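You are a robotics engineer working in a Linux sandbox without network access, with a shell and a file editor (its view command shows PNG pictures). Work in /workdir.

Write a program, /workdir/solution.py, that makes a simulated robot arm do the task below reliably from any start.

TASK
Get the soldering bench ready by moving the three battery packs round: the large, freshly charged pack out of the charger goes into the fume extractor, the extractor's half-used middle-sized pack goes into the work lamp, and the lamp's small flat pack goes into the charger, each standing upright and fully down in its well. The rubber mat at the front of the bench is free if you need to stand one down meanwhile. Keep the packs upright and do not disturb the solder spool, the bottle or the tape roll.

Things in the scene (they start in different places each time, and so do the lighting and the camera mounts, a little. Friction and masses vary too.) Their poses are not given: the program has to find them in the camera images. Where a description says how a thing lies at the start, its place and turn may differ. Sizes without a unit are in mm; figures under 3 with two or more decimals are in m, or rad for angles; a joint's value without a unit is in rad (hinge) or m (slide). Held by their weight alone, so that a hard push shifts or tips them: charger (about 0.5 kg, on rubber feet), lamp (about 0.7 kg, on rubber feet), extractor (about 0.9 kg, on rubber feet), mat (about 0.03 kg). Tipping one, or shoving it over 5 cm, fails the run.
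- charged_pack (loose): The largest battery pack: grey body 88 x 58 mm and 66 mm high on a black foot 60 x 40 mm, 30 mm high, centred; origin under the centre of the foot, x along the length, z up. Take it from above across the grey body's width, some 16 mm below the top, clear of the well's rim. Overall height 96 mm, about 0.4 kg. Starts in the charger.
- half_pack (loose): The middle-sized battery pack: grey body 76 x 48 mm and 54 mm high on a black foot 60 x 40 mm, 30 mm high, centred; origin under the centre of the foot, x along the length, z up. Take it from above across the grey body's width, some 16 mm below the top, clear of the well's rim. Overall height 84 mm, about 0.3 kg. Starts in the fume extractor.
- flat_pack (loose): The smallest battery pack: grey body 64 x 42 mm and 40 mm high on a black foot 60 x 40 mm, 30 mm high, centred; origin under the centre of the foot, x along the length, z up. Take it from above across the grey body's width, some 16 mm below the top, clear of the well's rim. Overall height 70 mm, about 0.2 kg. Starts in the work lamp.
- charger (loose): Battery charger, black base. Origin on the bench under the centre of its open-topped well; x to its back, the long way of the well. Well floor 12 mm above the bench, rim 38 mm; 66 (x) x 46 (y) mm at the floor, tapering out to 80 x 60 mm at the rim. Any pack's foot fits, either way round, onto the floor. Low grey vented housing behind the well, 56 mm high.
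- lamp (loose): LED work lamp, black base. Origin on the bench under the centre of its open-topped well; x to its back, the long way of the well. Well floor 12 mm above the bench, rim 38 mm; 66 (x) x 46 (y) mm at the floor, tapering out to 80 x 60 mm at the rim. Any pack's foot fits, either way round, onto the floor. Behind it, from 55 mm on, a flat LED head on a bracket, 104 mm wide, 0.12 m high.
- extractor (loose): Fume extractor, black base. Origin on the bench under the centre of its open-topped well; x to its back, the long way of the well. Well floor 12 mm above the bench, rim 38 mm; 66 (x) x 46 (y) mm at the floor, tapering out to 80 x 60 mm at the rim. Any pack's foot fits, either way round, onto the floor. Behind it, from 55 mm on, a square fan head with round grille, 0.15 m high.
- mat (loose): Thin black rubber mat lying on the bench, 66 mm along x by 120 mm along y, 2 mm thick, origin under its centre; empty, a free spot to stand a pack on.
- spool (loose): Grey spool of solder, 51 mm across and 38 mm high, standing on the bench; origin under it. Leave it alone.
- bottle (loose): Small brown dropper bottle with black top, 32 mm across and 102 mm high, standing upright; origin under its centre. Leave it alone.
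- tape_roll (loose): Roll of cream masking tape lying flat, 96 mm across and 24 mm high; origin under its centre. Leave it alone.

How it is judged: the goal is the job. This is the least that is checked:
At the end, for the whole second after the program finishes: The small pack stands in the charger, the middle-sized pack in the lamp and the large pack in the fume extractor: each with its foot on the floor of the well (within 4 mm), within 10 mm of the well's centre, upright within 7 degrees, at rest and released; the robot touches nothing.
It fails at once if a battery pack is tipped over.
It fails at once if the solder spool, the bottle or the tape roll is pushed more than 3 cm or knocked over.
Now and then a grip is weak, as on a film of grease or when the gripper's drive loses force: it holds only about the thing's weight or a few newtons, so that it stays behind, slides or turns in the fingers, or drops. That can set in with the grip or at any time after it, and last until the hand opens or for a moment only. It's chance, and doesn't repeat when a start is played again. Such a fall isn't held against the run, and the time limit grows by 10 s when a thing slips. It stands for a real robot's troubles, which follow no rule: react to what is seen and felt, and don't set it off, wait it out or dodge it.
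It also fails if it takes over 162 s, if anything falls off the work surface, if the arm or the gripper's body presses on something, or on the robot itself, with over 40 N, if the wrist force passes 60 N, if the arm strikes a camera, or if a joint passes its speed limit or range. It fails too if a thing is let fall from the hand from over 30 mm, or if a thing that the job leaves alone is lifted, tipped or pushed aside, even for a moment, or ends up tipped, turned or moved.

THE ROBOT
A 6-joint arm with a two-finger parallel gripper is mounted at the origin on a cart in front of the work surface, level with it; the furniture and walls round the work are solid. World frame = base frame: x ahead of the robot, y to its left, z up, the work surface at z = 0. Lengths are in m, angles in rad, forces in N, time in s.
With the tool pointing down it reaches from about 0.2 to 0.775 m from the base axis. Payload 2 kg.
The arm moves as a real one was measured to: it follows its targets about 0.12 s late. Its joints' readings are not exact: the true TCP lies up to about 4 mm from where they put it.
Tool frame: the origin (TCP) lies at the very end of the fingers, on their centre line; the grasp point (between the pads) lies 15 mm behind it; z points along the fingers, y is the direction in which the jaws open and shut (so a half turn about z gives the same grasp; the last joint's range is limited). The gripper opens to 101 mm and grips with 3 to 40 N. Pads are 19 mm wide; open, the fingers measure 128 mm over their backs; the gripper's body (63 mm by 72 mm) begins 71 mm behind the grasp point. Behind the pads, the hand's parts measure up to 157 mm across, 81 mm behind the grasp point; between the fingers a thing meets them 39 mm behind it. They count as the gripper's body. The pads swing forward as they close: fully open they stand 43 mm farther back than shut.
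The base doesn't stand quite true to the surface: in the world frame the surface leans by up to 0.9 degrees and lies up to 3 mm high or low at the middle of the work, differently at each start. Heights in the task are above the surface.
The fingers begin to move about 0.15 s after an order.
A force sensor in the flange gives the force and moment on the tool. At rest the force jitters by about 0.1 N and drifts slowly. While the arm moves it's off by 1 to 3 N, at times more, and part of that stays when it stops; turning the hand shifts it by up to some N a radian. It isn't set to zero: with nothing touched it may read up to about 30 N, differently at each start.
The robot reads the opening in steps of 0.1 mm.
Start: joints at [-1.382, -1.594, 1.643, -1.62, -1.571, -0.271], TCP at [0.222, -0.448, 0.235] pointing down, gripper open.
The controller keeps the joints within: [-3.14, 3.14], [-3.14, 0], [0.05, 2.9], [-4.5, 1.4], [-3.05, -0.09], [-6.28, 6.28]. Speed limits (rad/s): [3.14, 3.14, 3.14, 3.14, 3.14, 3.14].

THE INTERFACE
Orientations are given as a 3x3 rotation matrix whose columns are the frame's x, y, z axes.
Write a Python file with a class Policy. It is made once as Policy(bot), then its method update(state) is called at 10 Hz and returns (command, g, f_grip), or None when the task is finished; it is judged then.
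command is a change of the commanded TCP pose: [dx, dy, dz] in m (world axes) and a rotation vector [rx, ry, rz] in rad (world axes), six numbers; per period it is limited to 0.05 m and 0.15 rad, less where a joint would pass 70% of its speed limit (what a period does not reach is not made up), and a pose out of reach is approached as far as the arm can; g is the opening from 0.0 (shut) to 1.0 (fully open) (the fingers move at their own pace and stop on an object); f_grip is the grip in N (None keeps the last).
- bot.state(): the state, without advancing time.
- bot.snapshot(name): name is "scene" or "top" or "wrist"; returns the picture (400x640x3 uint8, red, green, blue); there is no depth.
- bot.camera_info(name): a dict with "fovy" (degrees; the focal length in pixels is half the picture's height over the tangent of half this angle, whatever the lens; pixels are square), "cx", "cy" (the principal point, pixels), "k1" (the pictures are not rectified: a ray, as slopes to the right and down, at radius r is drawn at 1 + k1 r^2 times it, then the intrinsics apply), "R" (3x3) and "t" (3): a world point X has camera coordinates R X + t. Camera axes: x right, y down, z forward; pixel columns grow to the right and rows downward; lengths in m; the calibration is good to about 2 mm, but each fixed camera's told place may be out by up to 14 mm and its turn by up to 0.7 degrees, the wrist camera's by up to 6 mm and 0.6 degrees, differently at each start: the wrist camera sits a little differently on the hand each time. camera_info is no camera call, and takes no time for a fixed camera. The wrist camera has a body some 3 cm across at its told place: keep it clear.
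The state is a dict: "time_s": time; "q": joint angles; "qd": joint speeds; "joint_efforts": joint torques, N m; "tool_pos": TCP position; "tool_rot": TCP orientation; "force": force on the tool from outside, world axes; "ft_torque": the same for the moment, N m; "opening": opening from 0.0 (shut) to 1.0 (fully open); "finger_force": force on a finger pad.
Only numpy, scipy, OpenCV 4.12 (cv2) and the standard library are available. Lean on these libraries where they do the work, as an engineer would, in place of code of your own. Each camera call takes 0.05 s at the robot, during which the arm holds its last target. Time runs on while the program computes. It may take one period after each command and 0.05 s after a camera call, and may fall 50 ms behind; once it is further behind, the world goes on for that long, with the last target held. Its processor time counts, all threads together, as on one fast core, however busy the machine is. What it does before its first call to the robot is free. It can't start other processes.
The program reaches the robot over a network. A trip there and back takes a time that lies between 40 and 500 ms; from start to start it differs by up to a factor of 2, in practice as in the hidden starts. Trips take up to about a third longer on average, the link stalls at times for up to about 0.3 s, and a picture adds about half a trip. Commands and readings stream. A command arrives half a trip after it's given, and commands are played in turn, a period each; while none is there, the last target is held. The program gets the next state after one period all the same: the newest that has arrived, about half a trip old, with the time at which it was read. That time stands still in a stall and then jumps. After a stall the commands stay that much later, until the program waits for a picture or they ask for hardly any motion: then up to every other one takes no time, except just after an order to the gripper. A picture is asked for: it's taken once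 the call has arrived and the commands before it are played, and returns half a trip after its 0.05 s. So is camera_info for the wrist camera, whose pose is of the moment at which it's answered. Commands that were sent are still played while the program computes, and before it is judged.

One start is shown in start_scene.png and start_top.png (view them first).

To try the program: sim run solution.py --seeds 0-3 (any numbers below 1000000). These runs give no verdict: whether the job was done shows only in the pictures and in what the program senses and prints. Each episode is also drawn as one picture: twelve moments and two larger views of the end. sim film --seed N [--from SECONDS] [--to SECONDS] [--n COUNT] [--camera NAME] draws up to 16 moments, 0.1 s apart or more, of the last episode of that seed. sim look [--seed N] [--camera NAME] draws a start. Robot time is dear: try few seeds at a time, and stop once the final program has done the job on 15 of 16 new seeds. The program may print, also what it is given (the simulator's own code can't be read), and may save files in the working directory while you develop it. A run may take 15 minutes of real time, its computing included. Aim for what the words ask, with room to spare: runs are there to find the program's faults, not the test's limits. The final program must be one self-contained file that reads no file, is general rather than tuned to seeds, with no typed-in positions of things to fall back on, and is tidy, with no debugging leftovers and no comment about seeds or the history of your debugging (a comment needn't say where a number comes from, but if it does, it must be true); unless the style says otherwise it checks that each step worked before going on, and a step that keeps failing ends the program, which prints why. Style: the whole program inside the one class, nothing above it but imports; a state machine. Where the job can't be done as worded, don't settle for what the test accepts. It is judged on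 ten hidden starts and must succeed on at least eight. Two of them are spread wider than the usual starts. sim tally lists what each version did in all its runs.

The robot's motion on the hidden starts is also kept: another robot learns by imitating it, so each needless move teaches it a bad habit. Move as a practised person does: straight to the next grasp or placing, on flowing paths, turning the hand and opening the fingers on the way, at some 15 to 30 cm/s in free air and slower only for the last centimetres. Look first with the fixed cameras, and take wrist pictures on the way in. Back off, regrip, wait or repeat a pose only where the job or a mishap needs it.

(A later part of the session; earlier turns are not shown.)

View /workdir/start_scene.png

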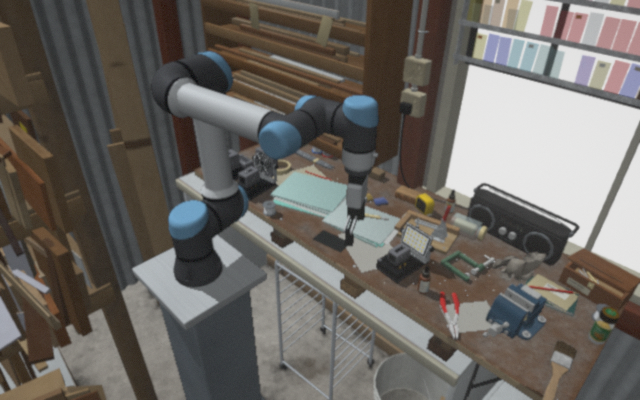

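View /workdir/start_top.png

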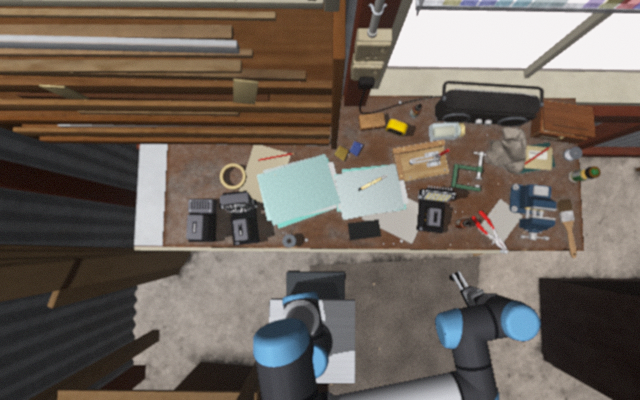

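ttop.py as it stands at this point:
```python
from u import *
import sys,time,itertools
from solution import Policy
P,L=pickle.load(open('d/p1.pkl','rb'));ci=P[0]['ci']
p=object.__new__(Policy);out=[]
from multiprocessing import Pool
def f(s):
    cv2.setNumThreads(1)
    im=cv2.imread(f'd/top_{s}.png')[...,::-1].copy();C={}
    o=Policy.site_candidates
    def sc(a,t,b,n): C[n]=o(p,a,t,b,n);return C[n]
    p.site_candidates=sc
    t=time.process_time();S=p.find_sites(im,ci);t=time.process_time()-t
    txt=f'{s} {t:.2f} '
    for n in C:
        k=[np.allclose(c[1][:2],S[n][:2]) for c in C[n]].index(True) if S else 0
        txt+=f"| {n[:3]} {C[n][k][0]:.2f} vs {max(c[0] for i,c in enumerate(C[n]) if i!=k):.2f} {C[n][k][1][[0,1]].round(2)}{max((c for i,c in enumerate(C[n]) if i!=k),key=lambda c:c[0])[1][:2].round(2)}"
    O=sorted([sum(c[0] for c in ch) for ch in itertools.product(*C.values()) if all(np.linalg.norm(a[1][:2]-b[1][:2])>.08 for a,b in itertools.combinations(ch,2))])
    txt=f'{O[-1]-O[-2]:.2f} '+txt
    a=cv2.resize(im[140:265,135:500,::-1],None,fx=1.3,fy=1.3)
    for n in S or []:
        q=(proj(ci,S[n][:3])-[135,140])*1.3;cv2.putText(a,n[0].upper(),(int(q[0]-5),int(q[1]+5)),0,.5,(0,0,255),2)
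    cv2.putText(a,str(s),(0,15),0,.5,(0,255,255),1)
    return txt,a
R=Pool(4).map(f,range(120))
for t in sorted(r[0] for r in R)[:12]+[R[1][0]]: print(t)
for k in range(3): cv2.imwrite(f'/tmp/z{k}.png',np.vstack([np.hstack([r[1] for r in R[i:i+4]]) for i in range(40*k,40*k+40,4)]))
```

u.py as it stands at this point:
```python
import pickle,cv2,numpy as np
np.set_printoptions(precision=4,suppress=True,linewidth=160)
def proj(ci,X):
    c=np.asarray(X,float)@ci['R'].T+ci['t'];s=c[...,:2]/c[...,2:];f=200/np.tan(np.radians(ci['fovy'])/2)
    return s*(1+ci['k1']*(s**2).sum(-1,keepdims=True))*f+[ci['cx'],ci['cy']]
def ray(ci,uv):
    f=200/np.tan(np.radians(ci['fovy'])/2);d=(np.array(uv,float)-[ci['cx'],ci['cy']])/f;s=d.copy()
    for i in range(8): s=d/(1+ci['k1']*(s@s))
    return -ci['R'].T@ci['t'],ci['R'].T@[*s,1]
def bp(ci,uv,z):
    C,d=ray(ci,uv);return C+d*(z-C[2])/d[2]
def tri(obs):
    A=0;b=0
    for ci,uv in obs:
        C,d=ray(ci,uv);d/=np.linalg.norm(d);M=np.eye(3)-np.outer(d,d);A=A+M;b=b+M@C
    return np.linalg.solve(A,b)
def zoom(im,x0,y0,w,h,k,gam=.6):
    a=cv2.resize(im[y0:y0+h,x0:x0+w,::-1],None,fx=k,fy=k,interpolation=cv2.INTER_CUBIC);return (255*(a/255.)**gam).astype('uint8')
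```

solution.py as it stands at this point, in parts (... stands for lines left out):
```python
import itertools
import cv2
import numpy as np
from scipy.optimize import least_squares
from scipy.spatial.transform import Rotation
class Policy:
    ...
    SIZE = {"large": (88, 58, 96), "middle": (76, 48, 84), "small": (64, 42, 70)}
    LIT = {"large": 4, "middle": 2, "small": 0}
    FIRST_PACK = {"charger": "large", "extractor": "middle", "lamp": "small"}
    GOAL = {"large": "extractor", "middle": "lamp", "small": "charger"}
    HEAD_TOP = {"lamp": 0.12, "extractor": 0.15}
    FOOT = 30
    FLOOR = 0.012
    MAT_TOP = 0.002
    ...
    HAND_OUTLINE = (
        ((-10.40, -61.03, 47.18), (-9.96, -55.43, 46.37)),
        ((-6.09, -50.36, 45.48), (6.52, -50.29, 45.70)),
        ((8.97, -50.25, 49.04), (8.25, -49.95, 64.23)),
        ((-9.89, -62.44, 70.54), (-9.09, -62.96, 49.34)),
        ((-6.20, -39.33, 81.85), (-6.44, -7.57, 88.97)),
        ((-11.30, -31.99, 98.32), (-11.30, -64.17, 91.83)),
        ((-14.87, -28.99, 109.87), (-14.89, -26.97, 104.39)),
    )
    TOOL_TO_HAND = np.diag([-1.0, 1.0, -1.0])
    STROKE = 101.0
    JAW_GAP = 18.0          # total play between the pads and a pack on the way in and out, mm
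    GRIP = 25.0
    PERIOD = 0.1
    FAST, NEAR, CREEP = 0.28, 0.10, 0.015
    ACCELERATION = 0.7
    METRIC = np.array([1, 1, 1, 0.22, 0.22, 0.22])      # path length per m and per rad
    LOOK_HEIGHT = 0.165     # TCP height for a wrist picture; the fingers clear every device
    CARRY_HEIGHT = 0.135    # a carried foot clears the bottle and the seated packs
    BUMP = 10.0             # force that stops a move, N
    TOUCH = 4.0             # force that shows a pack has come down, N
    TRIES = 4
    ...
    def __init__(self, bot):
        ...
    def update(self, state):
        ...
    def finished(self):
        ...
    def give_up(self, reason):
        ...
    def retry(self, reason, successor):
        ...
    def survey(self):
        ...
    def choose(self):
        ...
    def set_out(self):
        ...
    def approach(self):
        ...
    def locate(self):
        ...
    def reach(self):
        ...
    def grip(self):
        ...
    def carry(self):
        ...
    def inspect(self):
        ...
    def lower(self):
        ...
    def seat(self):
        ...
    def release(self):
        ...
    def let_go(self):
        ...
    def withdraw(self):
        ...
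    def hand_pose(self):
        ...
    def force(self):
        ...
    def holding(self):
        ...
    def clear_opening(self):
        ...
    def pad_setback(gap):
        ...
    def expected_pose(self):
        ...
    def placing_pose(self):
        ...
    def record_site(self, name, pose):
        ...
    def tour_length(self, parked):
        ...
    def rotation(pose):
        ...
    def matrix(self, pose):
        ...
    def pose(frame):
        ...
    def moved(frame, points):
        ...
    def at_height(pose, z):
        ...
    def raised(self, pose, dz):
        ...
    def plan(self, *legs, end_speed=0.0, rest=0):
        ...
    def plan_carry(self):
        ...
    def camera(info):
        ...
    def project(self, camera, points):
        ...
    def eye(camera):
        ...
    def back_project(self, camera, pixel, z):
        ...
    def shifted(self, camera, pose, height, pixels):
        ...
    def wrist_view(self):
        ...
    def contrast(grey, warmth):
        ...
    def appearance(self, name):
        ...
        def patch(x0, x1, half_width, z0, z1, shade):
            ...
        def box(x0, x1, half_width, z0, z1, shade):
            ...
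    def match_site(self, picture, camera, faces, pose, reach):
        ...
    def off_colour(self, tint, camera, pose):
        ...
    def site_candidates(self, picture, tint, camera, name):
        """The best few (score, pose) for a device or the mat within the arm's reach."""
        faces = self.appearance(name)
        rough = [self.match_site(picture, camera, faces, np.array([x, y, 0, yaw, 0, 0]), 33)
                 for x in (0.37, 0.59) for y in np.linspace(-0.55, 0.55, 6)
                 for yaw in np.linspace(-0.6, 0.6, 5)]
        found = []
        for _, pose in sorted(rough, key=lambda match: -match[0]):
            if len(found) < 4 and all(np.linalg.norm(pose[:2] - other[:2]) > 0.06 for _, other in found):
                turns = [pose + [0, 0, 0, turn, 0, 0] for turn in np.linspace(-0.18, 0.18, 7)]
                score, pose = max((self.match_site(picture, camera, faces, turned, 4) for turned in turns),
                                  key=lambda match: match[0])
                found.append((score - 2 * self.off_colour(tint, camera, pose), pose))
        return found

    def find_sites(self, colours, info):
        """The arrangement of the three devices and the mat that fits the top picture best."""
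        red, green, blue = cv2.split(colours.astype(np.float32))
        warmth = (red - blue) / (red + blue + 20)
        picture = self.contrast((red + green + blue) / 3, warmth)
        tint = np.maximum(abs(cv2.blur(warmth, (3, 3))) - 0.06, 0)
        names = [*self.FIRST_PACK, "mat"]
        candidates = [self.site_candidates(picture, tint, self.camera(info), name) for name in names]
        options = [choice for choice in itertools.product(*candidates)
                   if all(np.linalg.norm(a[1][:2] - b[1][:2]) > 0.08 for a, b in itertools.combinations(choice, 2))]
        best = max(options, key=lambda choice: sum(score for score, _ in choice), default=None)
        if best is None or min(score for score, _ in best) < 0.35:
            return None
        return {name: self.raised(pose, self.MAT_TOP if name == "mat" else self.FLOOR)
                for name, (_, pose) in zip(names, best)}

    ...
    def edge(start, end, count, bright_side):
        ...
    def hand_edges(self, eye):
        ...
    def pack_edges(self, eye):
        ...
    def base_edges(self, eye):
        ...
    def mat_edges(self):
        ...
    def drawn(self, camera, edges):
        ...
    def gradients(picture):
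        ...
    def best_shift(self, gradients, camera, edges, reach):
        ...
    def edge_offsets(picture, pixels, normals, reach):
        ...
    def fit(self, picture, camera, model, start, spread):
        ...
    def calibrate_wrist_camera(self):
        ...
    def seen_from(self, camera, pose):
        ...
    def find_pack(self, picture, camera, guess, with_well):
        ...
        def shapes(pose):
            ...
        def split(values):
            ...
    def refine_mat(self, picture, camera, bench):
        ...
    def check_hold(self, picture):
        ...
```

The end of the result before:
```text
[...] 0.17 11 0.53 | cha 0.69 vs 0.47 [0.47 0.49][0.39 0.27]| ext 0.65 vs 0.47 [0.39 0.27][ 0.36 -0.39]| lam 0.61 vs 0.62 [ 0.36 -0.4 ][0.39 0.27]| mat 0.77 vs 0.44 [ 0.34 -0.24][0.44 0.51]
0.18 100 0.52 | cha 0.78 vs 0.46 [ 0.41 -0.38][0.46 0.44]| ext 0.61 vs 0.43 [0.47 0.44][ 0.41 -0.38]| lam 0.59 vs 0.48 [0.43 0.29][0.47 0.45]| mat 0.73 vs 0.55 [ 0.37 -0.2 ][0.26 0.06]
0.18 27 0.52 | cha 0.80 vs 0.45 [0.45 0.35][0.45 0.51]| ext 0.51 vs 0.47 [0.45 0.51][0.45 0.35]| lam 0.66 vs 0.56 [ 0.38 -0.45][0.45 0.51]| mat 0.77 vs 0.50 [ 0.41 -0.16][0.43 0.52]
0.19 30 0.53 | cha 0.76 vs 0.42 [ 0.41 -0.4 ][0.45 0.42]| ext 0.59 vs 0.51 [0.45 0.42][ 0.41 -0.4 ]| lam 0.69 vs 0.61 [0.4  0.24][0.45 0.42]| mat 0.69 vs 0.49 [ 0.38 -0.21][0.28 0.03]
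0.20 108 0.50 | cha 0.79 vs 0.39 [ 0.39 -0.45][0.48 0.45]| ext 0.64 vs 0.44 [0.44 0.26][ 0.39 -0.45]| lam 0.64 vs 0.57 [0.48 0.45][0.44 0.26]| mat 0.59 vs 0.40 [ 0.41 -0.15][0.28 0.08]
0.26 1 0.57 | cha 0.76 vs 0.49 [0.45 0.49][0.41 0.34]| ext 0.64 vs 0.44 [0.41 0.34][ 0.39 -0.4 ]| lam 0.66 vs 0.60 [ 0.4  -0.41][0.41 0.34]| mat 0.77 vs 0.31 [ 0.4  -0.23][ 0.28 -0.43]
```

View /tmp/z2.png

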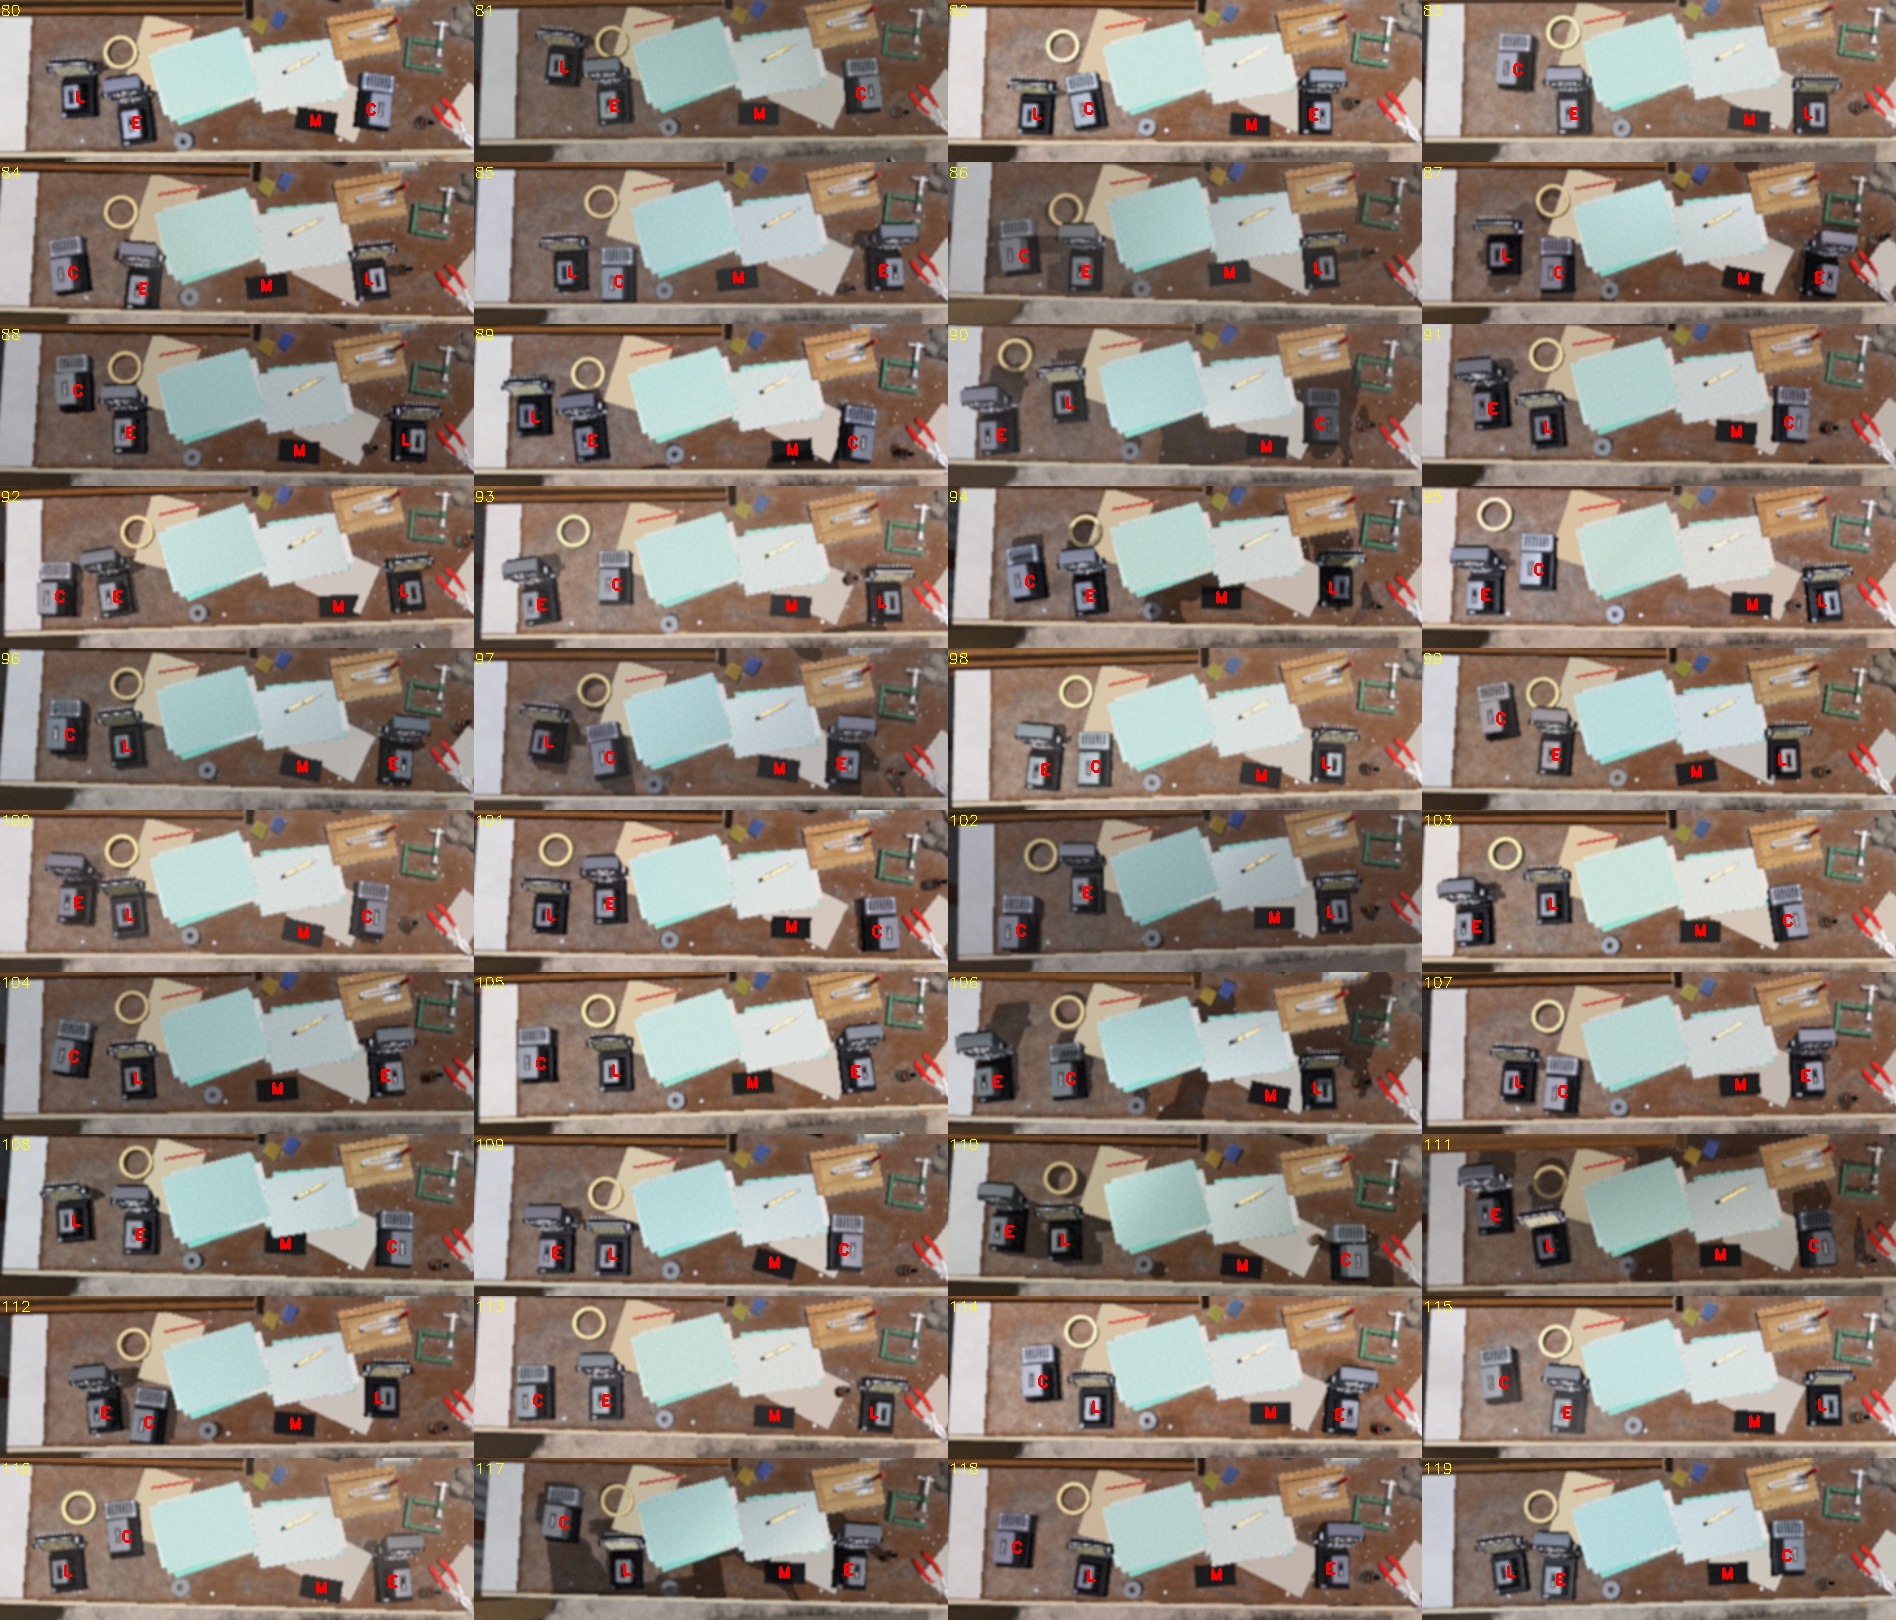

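```bash
cd /workdir; sed -i 's/len(found) < 4/len(found) < 6/; s/for score, _ in best) < 0.35/for score, _ in best) < 0.2/' solution.py; OMP_NUM_THREADS=1 python3 ttop.py | head -3
cat > wrap.txt <<'E'


import pickle, time as _t
np.set_printoptions(precision=4, suppress=True, linewidth=170)
_P = Policy
class _Bot:
    def __init__(s, b): s.b = b; s.pics = []; s.info = []
    def state(s): return s.b.state()
    def camera_info(s, n):
        c = s.b.camera_info(n); s.info.append((n, c)); return c
    def snapshot(s, n):
        im = s.b.snapshot(n); p = s.p
        s.pics.append(dict(n=n, im=im, st=s.b.state(), state=p.state.__name__, pack=p.pack, in_hand=p.in_hand, site={k: v.copy() for k, v in p.site.items()},
                           place=dict(p.place_of), measured=set(p.measured), pose_of=dict(p.pose_of), target=p.target.copy()))
        return im
class Policy(_P):
    def __init__(s, bot):
        b = _Bot(bot); b.p = s; s.log = []; s.last = None; s.tag = None
        super().__init__(b)
    def fit(s, *a):
        r = super().fit(*a); print('      fit', (r[0] * 1e3).round(1), round(r[1], 2)); return r
    def update(s, st):
        try: c = super().update(st)
        except Exception:
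            import traceback; print(traceback.format_exc()); c = None
        s.log.append(dict(st=st, state=s.state.__name__, target=s.target.copy(), g=s.opening, rest=s.rest_force, goal=s.goal))
        if s.state.__name__ != s.last:
            s.last = s.state.__name__
            if s.last in ('approach', 'release', 'let_go', 'withdraw'):
                print(f"{st['time_s']:.1f} {s.last} {s.pack}->{s.destination}", (f"dz={1e3*(st['tool_pos'][2]-s.goal[2]):.1f} F={s.force().round(1)}" if s.last == 'release' else ''))
        if c is None or len(s.log) % 2000 == 0:
            tag = int(abs(s.bot.info[0][1]['t'][0]) * 1e7) % 100000; print('log', tag)
            pickle.dump(dict(log=s.log, pics=s.bot.pics, info=s.bot.info, mount=s.mount, lens=s.lens), open(f'd/run_{tag}.pkl', 'wb'))
        return c
E
cat > go.sh <<'E'
cat solution.py wrap.txt > dev.py; sim run dev.py --seeds $1
E
sh go.sh 1
```

```text
0.02 20 0.59 | cha 0.59 vs 0.44 [0.48 0.28][ 0.43 -0.38]| ext 0.28 vs 0.44 [ 0.51 -0.37][ 0.42 -0.38]| lam 0.71 vs 0.49 [ 0.42 -0.38][0.4  0.47]| mat 0.72 vs 0.45 [ 0.37 -0.26][0.51 0.48]
0.03 74 0.59 | cha 0.79 vs 0.42 [ 0.4  -0.49][0.47 0.47]| ext 0.50 vs 0.38 [0.46 0.47][0.4  0.31]| lam 0.65 vs 0.49 [0.4  0.31][0.47 0.47]| mat 0.59 vs 0.56 [ 0.36 -0.19][0.26 0.02]
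0.14 96 0.60 | cha 0.76 vs 0.40 [0.48 0.47][ 0.39 -0.46]| ext 0.56 vs 0.47 [ 0.38 -0.46][0.44 0.3 ]| lam 0.63 vs 0.50 [0.45 0.3 ][ 0.38 -0.46]| mat 0.66 vs 0.52 [ 0.38 -0.2 ][0.28 0.04]
seed 1: ran (45.28 s, 0.63 s of it while the program computed)
  peaks (forces smoothed over 0.04 s; joint_speed as a share of its limit): {'wrist_N': 49.5, 'joint_speed': 0.43}
  printed:
          fit [-4.1  1.7 -0.  -5.8 -0.1 -2.1] 0.95
    0.0 approach small->mat 
          fit [ 406.5 -424.2    7.8   10.6    1.     0.5  -24.9] 0.91
          fit [ 406.5 -424.2    7.8   10.6    1.     0.5  -24.9] 0.9
          fit [ 414.2 -251.8    0.9 -272.6] 1.0
          fit [ -1.7   0.4 -29.7   4.7   0.1   4.9] 0.85
    8.4 release small->mat dz=-3.1 F=[-4.   3.9 17.6]
    8.8 approach middle->lamp 
          fit [415.6 322.    8.9  37.7  -0.4   1.  -10.1] 0.95
          fit [415.6 322.    8.9  37.6  -0.4   1.  -10. ] 0.95
          fit [ -0.9   0.1 -43.5  -0.4   5.7  -0.2] 0.82
    18.7 release middle->lamp dz=1.7 F=[-3.2  2.9 18.9]
    19.0 approach large->extractor 
          fit [458.7 476.1   9.4 158.2  -2.1   0.9  28.9] 0.92
          fit [458.7 476.1   9.4 158.2  -2.1   0.9  28.9] 0.92
          fit [ -1.2   0.2 -54.2  -0.5  11.2   1.1] 0.8
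    28.3 release large->extractor dz=2.0 F=[-3.4 -1.7 15.1]
    28.7 approach small->charger 
          fit [ 413.4 -252.1   -1.1 -268.9    0.     0.     0. ] 0.88
          fit [ 413.4 -252.1   -1.2 -268.9    0.     0.     0. ] 0.88
    Trying again: the pack slipped out of the fingers (small pack)
    34.1 let_go small->charger 
    34.8 approach small->charger 
          fit [ 413.3 -251.4   -0.  -273.7    0.     0.     0. ] 0.89
          fit [ 413.3 -251.4   -0.  -273.8    0.     0.     0. ] 0.89
          fit [ -0.4  -0.  -32.    0.8   2.6  -2. ] 0.94
    42.8 release small->charger dz=-1.0 F=[-2.6 -4.4 12.5]
    43.2 withdraw small->charger 
    Done: all three packs are seated in their new wells.
    log 49437
seed 1 drawn, picture: /workdir/pics/film_15_1.png
1 run
```

View /workdir/pics/film_15_1.png

```bash
cd /workdir; cat > show.py <<'E'
from u import *
import sys
R=pickle.load(open(f'd/run_{sys.argv[1]}.pkl','rb'));a,b=float(sys.argv[2]),float(sys.argv[3])
for l in R['log']:
    s=l['st']
    if a<=s['time_s']<=b: print(f"{s['time_s']:.2f} {l['state']:9s}",(s['tool_pos']*1e3).round(1),(l['target'][:3]*1e3).round(1),f"g {l['g']*101:.0f} {s['opening']*101:.1f} ff {s['finger_force']:.1f}",(s['force']-(l['rest'] if l['rest'] is not None else 0)).round(1),s['ft_torque'].round(2))
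W=[p['im'][...,::-1] for p in R['pics'] if p['n']=='wrist'][1:];W+=[W[0]*0]*(-len(W)%3)
cv2.imwrite('/tmp/z0.png',np.vstack([np.hstack(W[i:i+3]) for i in range(0,len(W),3)]))
E
python3 show.py 49437 3 9.5; python3 show.py 49437 17.5 19.4;python3 show.py 49437 32.5 35
```

View /tmp/z0.png

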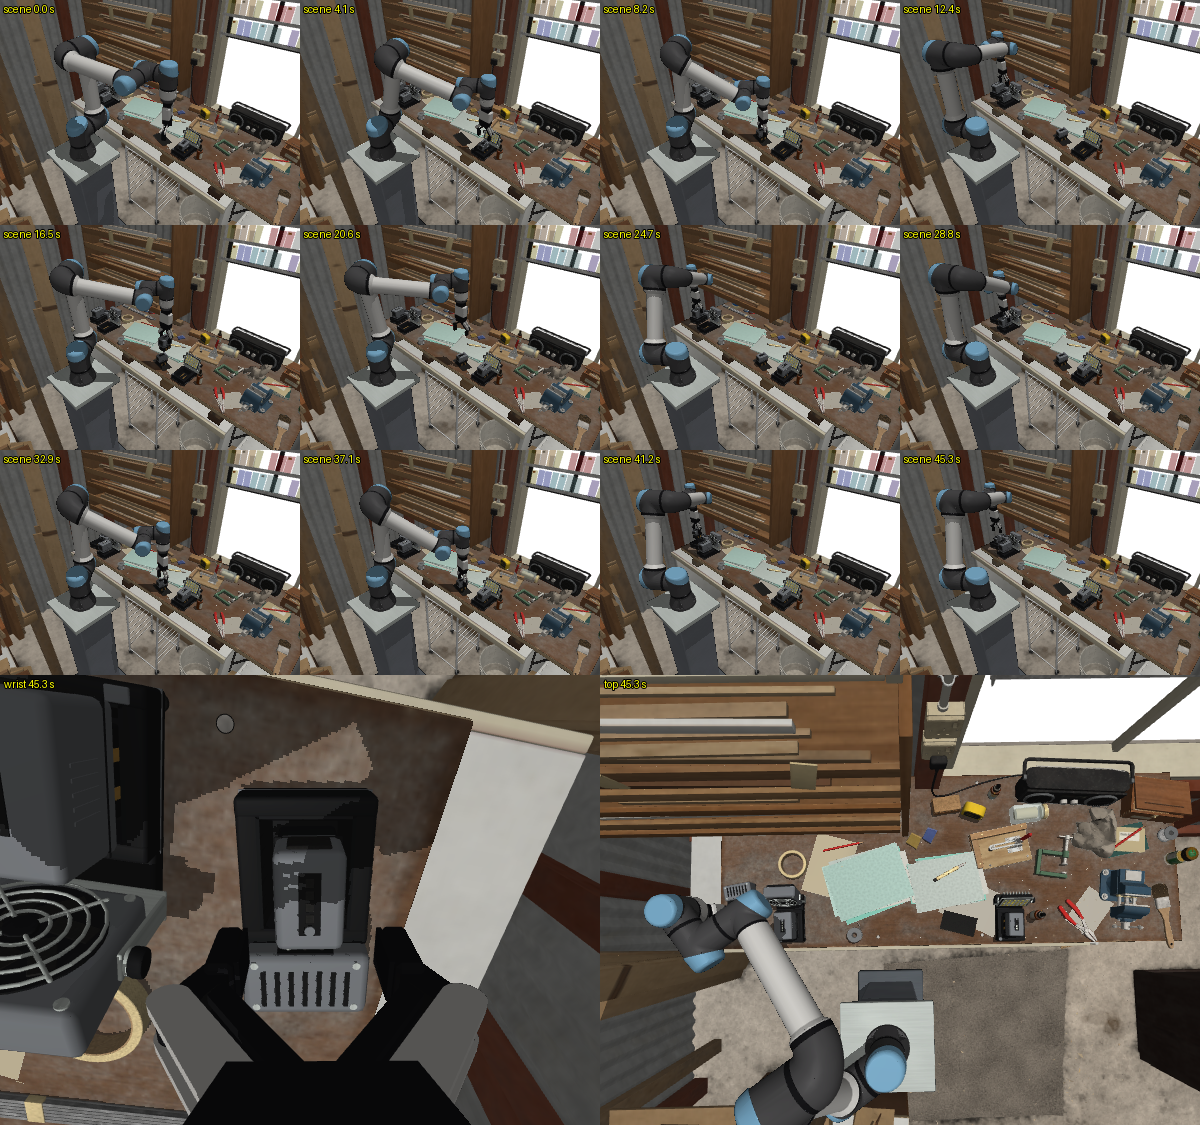

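```text
3.01 approach  [ 379.8 -410.6  172.4] [ 396.1 -406.6  165.9] g 60 60.0 ff 0.0 [-11.4  -1.4  -1.9] [-0.    0.02  0.05]
3.11 approach  [ 387.3 -408.7  169.4] [ 398.5 -406.1  165. ] g 60 60.0 ff 0.0 [-9.9 -1.9 -2.8] [-0.02  0.01  0.06]
3.21 approach  [ 392.8 -407.4  167.2] [ 398.5 -406.1  165. ] g 60 60.0 ff 0.0 [-9.2 -1.2 -3.4] [-0.   -0.    0.06]
3.31 reach     [ 396.  -406.6  165.9] [ 398.8 -406.8  161.7] g 60 60.0 ff 0.0 [-0.9  0.2 -0.6] [-0.01  0.02  0.05]
3.58 reach     [ 398.4 -406.   165. ] [ 399.8 -409.1  151.7] g 60 60.0 ff 0.0 [ 0.2  0.2 -0.4] [-0.02  0.03  0.06]
3.67 reach     [ 398.6 -406.4  164. ] [ 401.5 -412.9  135.2] g 60 60.0 ff 0.0 [-0.5  0.  -0.4] [0.   0.03 0.06]
3.77 reach     [ 399.1 -407.5  159.7] [ 403.9 -418.2  112.1] g 60 60.0 ff 0.0 [-0.3  1.3 -0.6] [0.01 0.01 0.02]
3.87 reach     [ 400.3 -410.   149.4] [ 405.9 -422.8   90.2] g 60 60.0 ff 0.0 [-0.7  0.2 -0. ] [0.02 0.03 0.06]
3.97 reach     [ 402.1 -414.   132.6] [ 406.5 -424.1   74.5] g 60 60.0 ff 0.0 [-0.6  0.2 -1.5] [-0.01  0.03  0.06]
4.08 reach     [ 404.3 -419.1  109.3] [ 406.5 -424.2   64.1] g 60 60.0 ff 0.0 [-0.2  0.6 -0.5] [-0.03  0.01  0.04]
4.17 reach     [ 405.7 -422.4   89.2] [ 406.5 -424.2   54.1] g 60 60.0 ff 0.0 [ 0.4 -0.8 -0.1] [-0.06  0.02  0.05]
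4.27 reach     [ 406.2 -423.6   75.7] [ 406.5 -424.2   44.8] g 60 60.0 ff 0.0 [ 0.5 -0.7 -0.1] [-0.02  0.02  0.05]
4.37 reach     [ 406.5 -424.1   64.6] [ 406.5 -424.2   41.3] g 60 60.0 ff 0.0 [ 0.3 -0.9  0.9] [-0.01  0.03  0.07]
4.47 grip      [ 406.5 -424.2   53.8] [ 406.5 -424.2   41.3] g 0 60.0 ff 0.0 [-0.1 -1.   0.2] [-0.02  0.03  0.06]
4.58 grip      [ 406.4 -424.1   45.9] [ 406.5 -424.2   41.3] g 0 60.0 ff 0.0 [ 1.1 -0.4  0.2] [-0.01  0.03  0.05]
4.67 grip      [ 406.4 -424.    42.4] [ 406.5 -424.2   41.3] g 0 60.0 ff 0.0 [-0.  -0.8 -0.5] [-0.    0.03  0.05]
4.77 grip      [ 406.5 -424.1   41.5] [ 406.5 -424.2   41.3] g 0 53.9 ff 0.0 [-0.   0.1 -0.3] [-0.01  0.02  0.06]
4.88 carry     [ 406.5 -424.2   41.4] [ 406.5 -424.2   44.6] g 0 41.7 ff 23.4 [-0.2  0.   3.9] [0.18 0.08 0.07]
4.97 carry     [ 406.6 -424.3   41.5] [ 406.5 -424.2   54.6] g 0 41.7 ff 23.6 [-0.5 -0.3  3.2] [0.17 0.16 0.06]
5.07 carry     [ 406.4 -424.    42. ] [ 406.5 -424.2   71.1] g 0 41.7 ff 24.0 [-0.3 -0.7 -2.2] [0.02 0.04 0.06]
5.17 carry     [ 406.3 -423.8   46.3] [ 406.5 -424.    94.4] g 0 41.7 ff 24.0 [-0.3 -0.8 -3. ] [-0.01  0.03  0.07]
5.28 carry     [ 406.3 -423.9   56.7] [ 406.7 -420.1  121.1] g 0 41.7 ff 24.0 [ 0.8 -1.  -3.9] [-0.01  0.02  0.05]
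5.38 carry     [ 406.4 -424.    73.5] [ 407.2 -409.2  143.9] g 0 41.7 ff 24.0 [-0.3 -0.9 -4.7] [-0.03  0.01  0.05]
5.47 carry     [ 406.6 -423.1   96.3] [ 407.9 -391.8  159. ] g 0 41.7 ff 24.0 [-0.1 -1.  -3.7] [-0.08  0.02  0.06]
5.58 carry     [ 406.9 -418.2  121.3] [ 409.  -367.7  167. ] g 0 41.7 ff 24.0 [ 0.9 -1.4 -2.3] [-0.14  0.04  0.07]
5.67 carry     [ 407.5 -407.   142.7] [ 410.2 -342.2  168.5] g 0 41.7 ff 24.0 [ 0.5 -0.5 -2. ] [-0.13  0.04  0.05]
5.77 carry     [ 408.2 -390.8  156.6] [ 411.3 -316.6  168.3] g 0 41.7 ff 24.0 [-0.4 -0.9 -2.1] [-0.17  0.02  0.08]
5.87 carry     [ 409.4 -368.   165. ] [ 412.4 -291.2  165.1] g 0 41.7 ff 24.0 [ 0.3 -0.4 -1.8] [-0.06  0.03  0.07]
5.97 carry     [ 410.6 -340.8  167.9] [ 413.4 -269.   156.4] g 0 41.7 ff 24.0 [-2.1 -0.6 -2.5] [-0.04  0.03  0.09]
6.08 carry     [ 411.7 -315.3  167.4] [ 414.  -256.1  142.7] g 0 41.7 ff 24.0 [ 0.3 -0.9 -0.6] [-0.02  0.04  0.07]
6.17 carry     [ 412.9 -290.8  163.4] [ 414.2 -251.9  124.2] g 0 41.7 ff 24.0 [-0.5  0.8 -1.5] [0.03 0.02 0.07]
6.28 carry     [ 413.7 -270.6  154.5] [ 414.2 -251.8  107.7] g 0 41.7 ff 24.0 [-0.1  1.5 -1.5] [0.12 0.02 0.1 ]
6.38 carry     [ 414.2 -258.4  140.6] [ 414.2 -251.8   97.7] g 0 41.7 ff 24.0 [-1.1  2.4 -1.8] [0.14 0.05 0.08]
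6.47 carry     [ 414.3 -253.3  123.5] [ 414.2 -251.8   94.4] g 0 41.7 ff 24.0 [ 1.3  1.5 -3.1] [0.09 0.02 0.08]
6.58 carry     [ 414.1 -252.   108.5] [ 414.2 -251.8   94.4] g 0 41.7 ff 24.0 [-0.7  2.1 -2.2] [0.02 0.03 0.08]
6.67 lower     [ 414.  -251.7   99. ] [ 414.2 -251.8   91.8] g 0 41.7 ff 24.0 [-0.8 -1.1 -0.4] [-0.    0.05  0.07]
6.96 lower     [ 414.1 -251.7   94.3] [ 414.2 -251.8   83.9] g 0 41.7 ff 24.0 [-0.1 -0.1  0.2] [-0.    0.04  0.07]
7.06 lower     [ 414.1 -251.8   93.5] [ 414.2 -251.8   70.8] g 0 41.7 ff 24.0 [ 0.1 -0.9  0. ] [-0.02  0.04  0.09]
7.16 lower     [ 414.2 -251.9   89.5] [ 414.2 -251.8   59.3] g 0 41.7 ff 24.0 [-0.9  0.1  0.1] [-0.    0.03  0.07]
7.26 lower     [ 414.3 -251.9   80.9] [ 414.2 -251.8   50.6] g 0 41.7 ff 24.0 [-0.5 -1.3  0.4] [-0.02  0.03  0.07]
7.36 lower     [ 414.2 -251.8   69.2] [ 414.2 -251.8   42.4] g 0 41.7 ff 24.0 [-1.7 -1.4  0.8] [-0.03  0.05  0.08]
7.46 lower     [ 414.1 -251.7   58.5] [ 414.2 -251.8   38.4] g 0 41.7 ff 24.0 [-0.3 -1.   0.6] [-0.02  0.03  0.07]
7.56 seat      [ 414.1 -251.8   49.5] [ 414.2 -251.8   38.4] g 0 41.7 ff 24.0 [-0.5 -1.4  0. ] [-0.01  0.04  0.08]
7.66 seat      [ 414.  -251.7   42.5] [ 414.2 -251.8   37.5] g 0 41.7 ff 24.0 [-0.8 -1.6  0.1] [-0.03  0.04  0.08]
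7.75 seat      [ 414.  -251.7   39.3] [ 414.2 -251.8   36. ] g 0 41.7 ff 24.0 [-0.1 -1.5  0.7] [0.01 0.06 0.05]
7.86 seat      [ 414.1 -251.7   38.1] [ 414.2 -251.8   34.5] g 0 41.7 ff 24.0 [-0.  -1.   0.4] [-0.01  0.04  0.07]
7.96 seat      [ 414.1 -251.7   37. ] [ 414.2 -251.8   33. ] g 0 41.7 ff 24.0 [ 0.2 -1.3  0.4] [-0.02  0.05  0.07]
8.06 seat      [ 414.1 -251.7   35.6] [ 414.2 -251.8   31.5] g 0 41.7 ff 24.0 [-0.7 -0.3  0.8] [-0.    0.06  0.08]
8.15 seat      [ 414.1 -251.7   34.2] [ 414.2 -251.8   30. ] g 0 41.7 ff 24.0 [-0.  -0.6  0.9] [0.   0.05 0.06]
8.26 seat      [ 414.1 -251.7   32.6] [ 414.2 -251.8   28.5] g 0 41.7 ff 24.0 [-0.7 -0.8  0.3] [0.   0.04 0.07]
8.36 release   [ 414.2 -251.8   31.3] [ 414.2 -251.8   31.3] g 60 41.7 ff 25.6 [-4.   3.9 17.6] [1.59 1.25 0.09]
8.46 release   [ 414.5 -251.9   30.9] [ 414.2 -251.8   31.3] g 60 41.7 ff 28.6 [-14.6  14.1  46.8] [4.84 4.39 0.19]
8.56 release   [ 414.5 -251.8   31.1] [ 414.2 -251.8   31.3] g 60 41.7 ff 26.3 [-8.9  8.1 25.4] [2.92 2.63 0.15]
8.66 release   [ 414.3 -251.9   31.2] [ 414.2 -251.8   31.3] g 60 49.9 ff 0.0 [-1.  -0.8  2.4] [-0.01  0.06  0.09]
8.76 approach  [ 414.2 -251.9   31.3] [ 414.2 -251.8   34.7] g 60 59.8 ff 0.0 [-0.7 -0.7  2.5] [-0.02  0.04  0.09]
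8.85 approach  [ 414.2 -251.9   31.3] [ 414.2 -251.8   44.7] g 60 60.0 ff 0.0 [-0.7 -0.6  2.3] [-0.01  0.04  0.08]
8.96 approach  [ 414.1 -251.8   32.3] [ 414.2 -251.8   61.4] g 60 60.0 ff 0.0 [-1.2 -0.5  1.2] [-0.    0.03  0.07]
9.06 approach  [ 414.  -251.7   37.3] [ 414.2 -251.8   84.9] g 60 60.0 ff 0.0 [ 0.5 -1.   0.8] [-0.01  0.02  0.07]
9.15 approach  [ 414.1 -251.7   47.1] [ 414.2 -251.8  112.2] g 60 60.0 ff 0.0 [ 0.2 -1.   1.6] [-0.02  0.03  0.08]
9.26 approach  [ 414.2 -251.9   65.8] [ 414.2 -251.8  139.6] g 60 60.0 ff 0.0 [-0.3 -0.2  1.1] [-0.01  0.02  0.07]
9.36 approach  [ 414.4 -252.1   89.2] [ 414.2 -247.2  166.3] g 60 60.0 ff 0.0 [-0.7 -2.2  0.9] [-0.04  0.03  0.09]
9.45 approach  [ 414.5 -252.2  113.5] [ 414.3 -235.3  186.6] g 60 60.0 ff 0.0 [-0.7 -0.   1.1] [-0.02  0.03  0.07]
17.64 lower     [ 407.4 -423.4  113.4] [ 407.5 -423.6  103.2] g 0 47.7 ff 25.4 [ 0.2  0.  -0.2] [0.   0.03 0.04]
17.74 lower     [ 407.4 -423.5  112.6] [ 407.5 -423.6   90.1] g 0 47.7 ff 25.4 [0.1 1.  0.1] [-0.01  0.06  0.05]
17.83 lower     [ 407.5 -423.5  109.2] [ 407.5 -423.6   78.6] g 0 47.7 ff 25.4 [0.3 0.7 1. ] [-0.01  0.06  0.04]
17.94 lower     [ 407.5 -423.6  100.1] [ 407.5 -423.6   69.9] g 0 47.7 ff 25.4 [0.6 0.1 0.3] [-0.01  0.04  0.06]
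18.04 lower     [ 407.4 -423.5   88.4] [ 407.5 -423.6   61.7] g 0 47.7 ff 25.4 [ 0.4  0.4 -0.4] [0.   0.04 0.07]
18.14 lower     [ 407.4 -423.4   77.7] [ 407.5 -423.6   57.7] g 0 47.7 ff 25.4 [ 0.7 -0.5 -0.2] [-0.01  0.05  0.06]
18.24 seat      [ 407.4 -423.4   68.7] [ 407.5 -423.6   57.7] g 0 47.7 ff 25.4 [0.8 0.2 0.5] [-0.03  0.02  0.05]
18.34 seat      [ 407.3 -423.3   61.6] [ 407.5 -423.6   56.6] g 0 47.7 ff 25.4 [0.4 0.3 0.2] [0.01 0.04 0.06]
18.44 seat      [ 407.3 -423.3   58.2] [ 407.5 -423.6   55.1] g 0 47.7 ff 25.4 [-0.5  0.1 -0.1] [0.02 0.06 0.07]
18.54 seat      [ 407.3 -423.4   57.2] [ 407.5 -423.6   53.6] g 0 47.7 ff 25.4 [-0.3 -0.1  0.2] [-0.02  0.04  0.07]
18.64 seat      [ 407.4 -423.4   56. ] [ 407.5 -423.6   52.1] g 0 47.7 ff 25.4 [ 0.5 -0.4  0.3] [-0.01  0.04  0.06]
18.73 release   [ 407.6 -423.7   55.4] [ 407.5 -423.6   55.4] g 66 47.7 ff 27.3 [-3.2  2.9 18.9] [1.67 1.04 0.17]
18.84 release   [ 407.9 -424.2   55.1] [ 407.5 -423.6   55.4] g 66 47.7 ff 29.1 [-6.   7.5 37.2] [3.3  1.81 0.17]
18.94 release   [ 408.  -424.3   55.4] [ 407.5 -423.6   55.4] g 66 47.7 ff 27.2 [-1.6  1.7 18.6] [1.23 0.53 0.12]
19.04 approach  [ 407.6 -423.7   55.3] [ 407.5 -423.6   58.8] g 66 55.9 ff 0.0 [ 0.2 -0.9  3. ] [0.01 0.03 0.06]
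19.14 approach  [ 407.5 -423.6   55.4] [ 407.5 -423.6   68.9] g 66 65.9 ff 0.0 [ 0.5 -1.   3.2] [-0.03  0.02  0.07]
19.23 approach  [ 407.4 -423.5   56.3] [ 407.5 -423.6   85.7] g 66 66.0 ff 0.0 [ 0.8 -1.1  2.5] [-0.02  0.03  0.06]
19.34 approach  [ 407.4 -423.4   61.4] [ 407.5 -423.6  109.2] g 66 66.0 ff 0.0 [0.3 0.1 1.6] [-0.03  0.02  0.04]
32.57 reach     [ 414.1 -252.4  115.1] [ 413.4 -252.1   62.2] g 60 60.0 ff 0.0 [ 0.2 -1.3  0.4] [-0.03  0.04  0.07]
32.67 reach     [ 413.7 -252.2   91.6] [ 413.4 -252.1   52.9] g 60 60.0 ff 0.0 [-0.1 -1.2  0.4] [0.   0.03 0.07]
32.77 reach     [ 413.4 -252.1   74.2] [ 413.4 -252.1   43.7] g 60 60.0 ff 0.0 [-0.9  0.  -0.3] [-0.02  0.03  0.09]
32.87 reach     [ 413.4 -252.1   62.6] [ 413.4 -252.1   35.3] g 60 60.0 ff 0.0 [ 0.3 -0.8  1. ] [-0.    0.04  0.08]
32.98 reach     [ 413.4 -252.1   51.8] [ 413.4 -252.1   32.3] g 60 60.0 ff 0.0 [-0.7 -0.9  1.2] [-0.02  0.04  0.09]
33.08 grip      [ 413.4 -252.1   43.2] [ 413.4 -252.1   32.3] g 0 60.0 ff 0.0 [-0.9 -1.4  0.2] [-0.02  0.03  0.06]
33.17 grip      [ 413.3 -252.    36.7] [ 413.4 -252.1   32.3] g 0 60.0 ff 0.0 [-0.5 -0.4  0.5] [-0.    0.02  0.08]
33.27 grip      [ 413.3 -252.    33.3] [ 413.4 -252.1   32.3] g 0 60.0 ff 0.0 [ 0.6 -1.1  0.1] [-0.    0.04  0.07]
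33.37 grip      [ 413.3 -252.    32.5] [ 413.4 -252.1   32.3] g 0 53.9 ff 0.0 [-0.  -1.3  0.3] [-0.03  0.04  0.08]
33.47 carry     [ 413.4 -252.    32.4] [ 413.4 -252.1   35.8] g 0 41.8 ff 21.3 [-1.2  6.6 17.9] [2.02 0.54 0.08]
33.58 carry     [ 413.5 -251.9   32.5] [ 413.4 -252.1   45.9] g 0 41.7 ff 23.2 [-1.2  1.3  5. ] [0.81 0.33 0.07]
33.67 carry     [ 413.2 -251.9   33.2] [ 413.4 -252.1   62.8] g 0 41.8 ff 19.2 [ 0.  -0.5 -1.9] [0.   0.06 0.09]
33.77 carry     [ 413.2 -251.9   37.7] [ 413.4 -252.1   86.5] g 0 41.8 ff 13.7 [ 0.6 -0.5 -2.7] [0.01 0.03 0.06]
33.88 carry     [ 413.2 -251.9   48.2] [ 413.4 -252.1  114. ] g 0 41.7 ff 13.6 [-0.2 -1.  -1.3] [ 0.07 -0.    0.06]
33.98 carry     [ 413.3 -252.    65.4] [ 413.4 -252.1  141.6] g 0 40.9 ff 12.9 [ 0.8 -2.1 -2.9] [0.05 0.02 0.08]
34.08 let_go    [ 413.6 -252.3   88.7] [ 413.4 -252.1  141.6] g 60 21.7 ff 0.0 [ 0.4 -1.6 -1.1] [-0.05  0.01  0.07]
34.17 let_go    [ 413.7 -252.5  115.4] [ 413.4 -252.1  141.6] g 60 1.6 ff 0.0 [-0.2 -1.5 -1.2] [-0.02  0.01  0.06]
34.27 let_go    [ 414.  -252.8  135.8] [ 413.4 -252.1  141.6] g 60 0.0 ff 0.0 [-0.9 -1.6  2.3] [-0.03  0.01  0.08]
34.38 let_go    [ 413.6 -252.3  140.7] [ 413.4 -252.1  141.6] g 60 7.2 ff 0.0 [-0.4 -1.6  0.1] [-0.01  0.03  0.07]
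34.47 let_go    [ 413.4 -252.1  141.4] [ 413.4 -252.1  141.6] g 60 18.8 ff 0.0 [-0.5 -1.5 -0. ] [-0.01  0.04  0.09]
34.58 let_go    [ 413.4 -252.1  141.6] [ 413.4 -252.1  141.6] g 60 32.6 ff 0.0 [-0.3 -1.2  0.3] [-0.03  0.02  0.09]
34.67 let_go    [ 413.4 -252.1  141.6] [ 413.4 -252.1  141.6] g 60 44.3 ff 0.0 [-0.5 -1.2  0.1] [-0.01  0.04  0.08]
34.77 approach  [ 413.4 -252.1  141.6] [ 413.4 -252.1  144.5] g 60 58.1 ff 0.0 [-0.1 -1.   0.3] [-0.01  0.03  0.08]
34.88 approach  [ 413.4 -252.1  141.6] [ 413.4 -252.1  153.3] g 60 60.0 ff 0.0 [-0.1 -1.3  0.1] [-0.02  0.05  0.09]
34.97 approach  [ 413.3 -252.   142.2] [ 413.4 -252.1  162.1] g 60 60.0 ff 0.0 [-0.2 -1.6  0.1] [-0.01  0.03  0.07]
```

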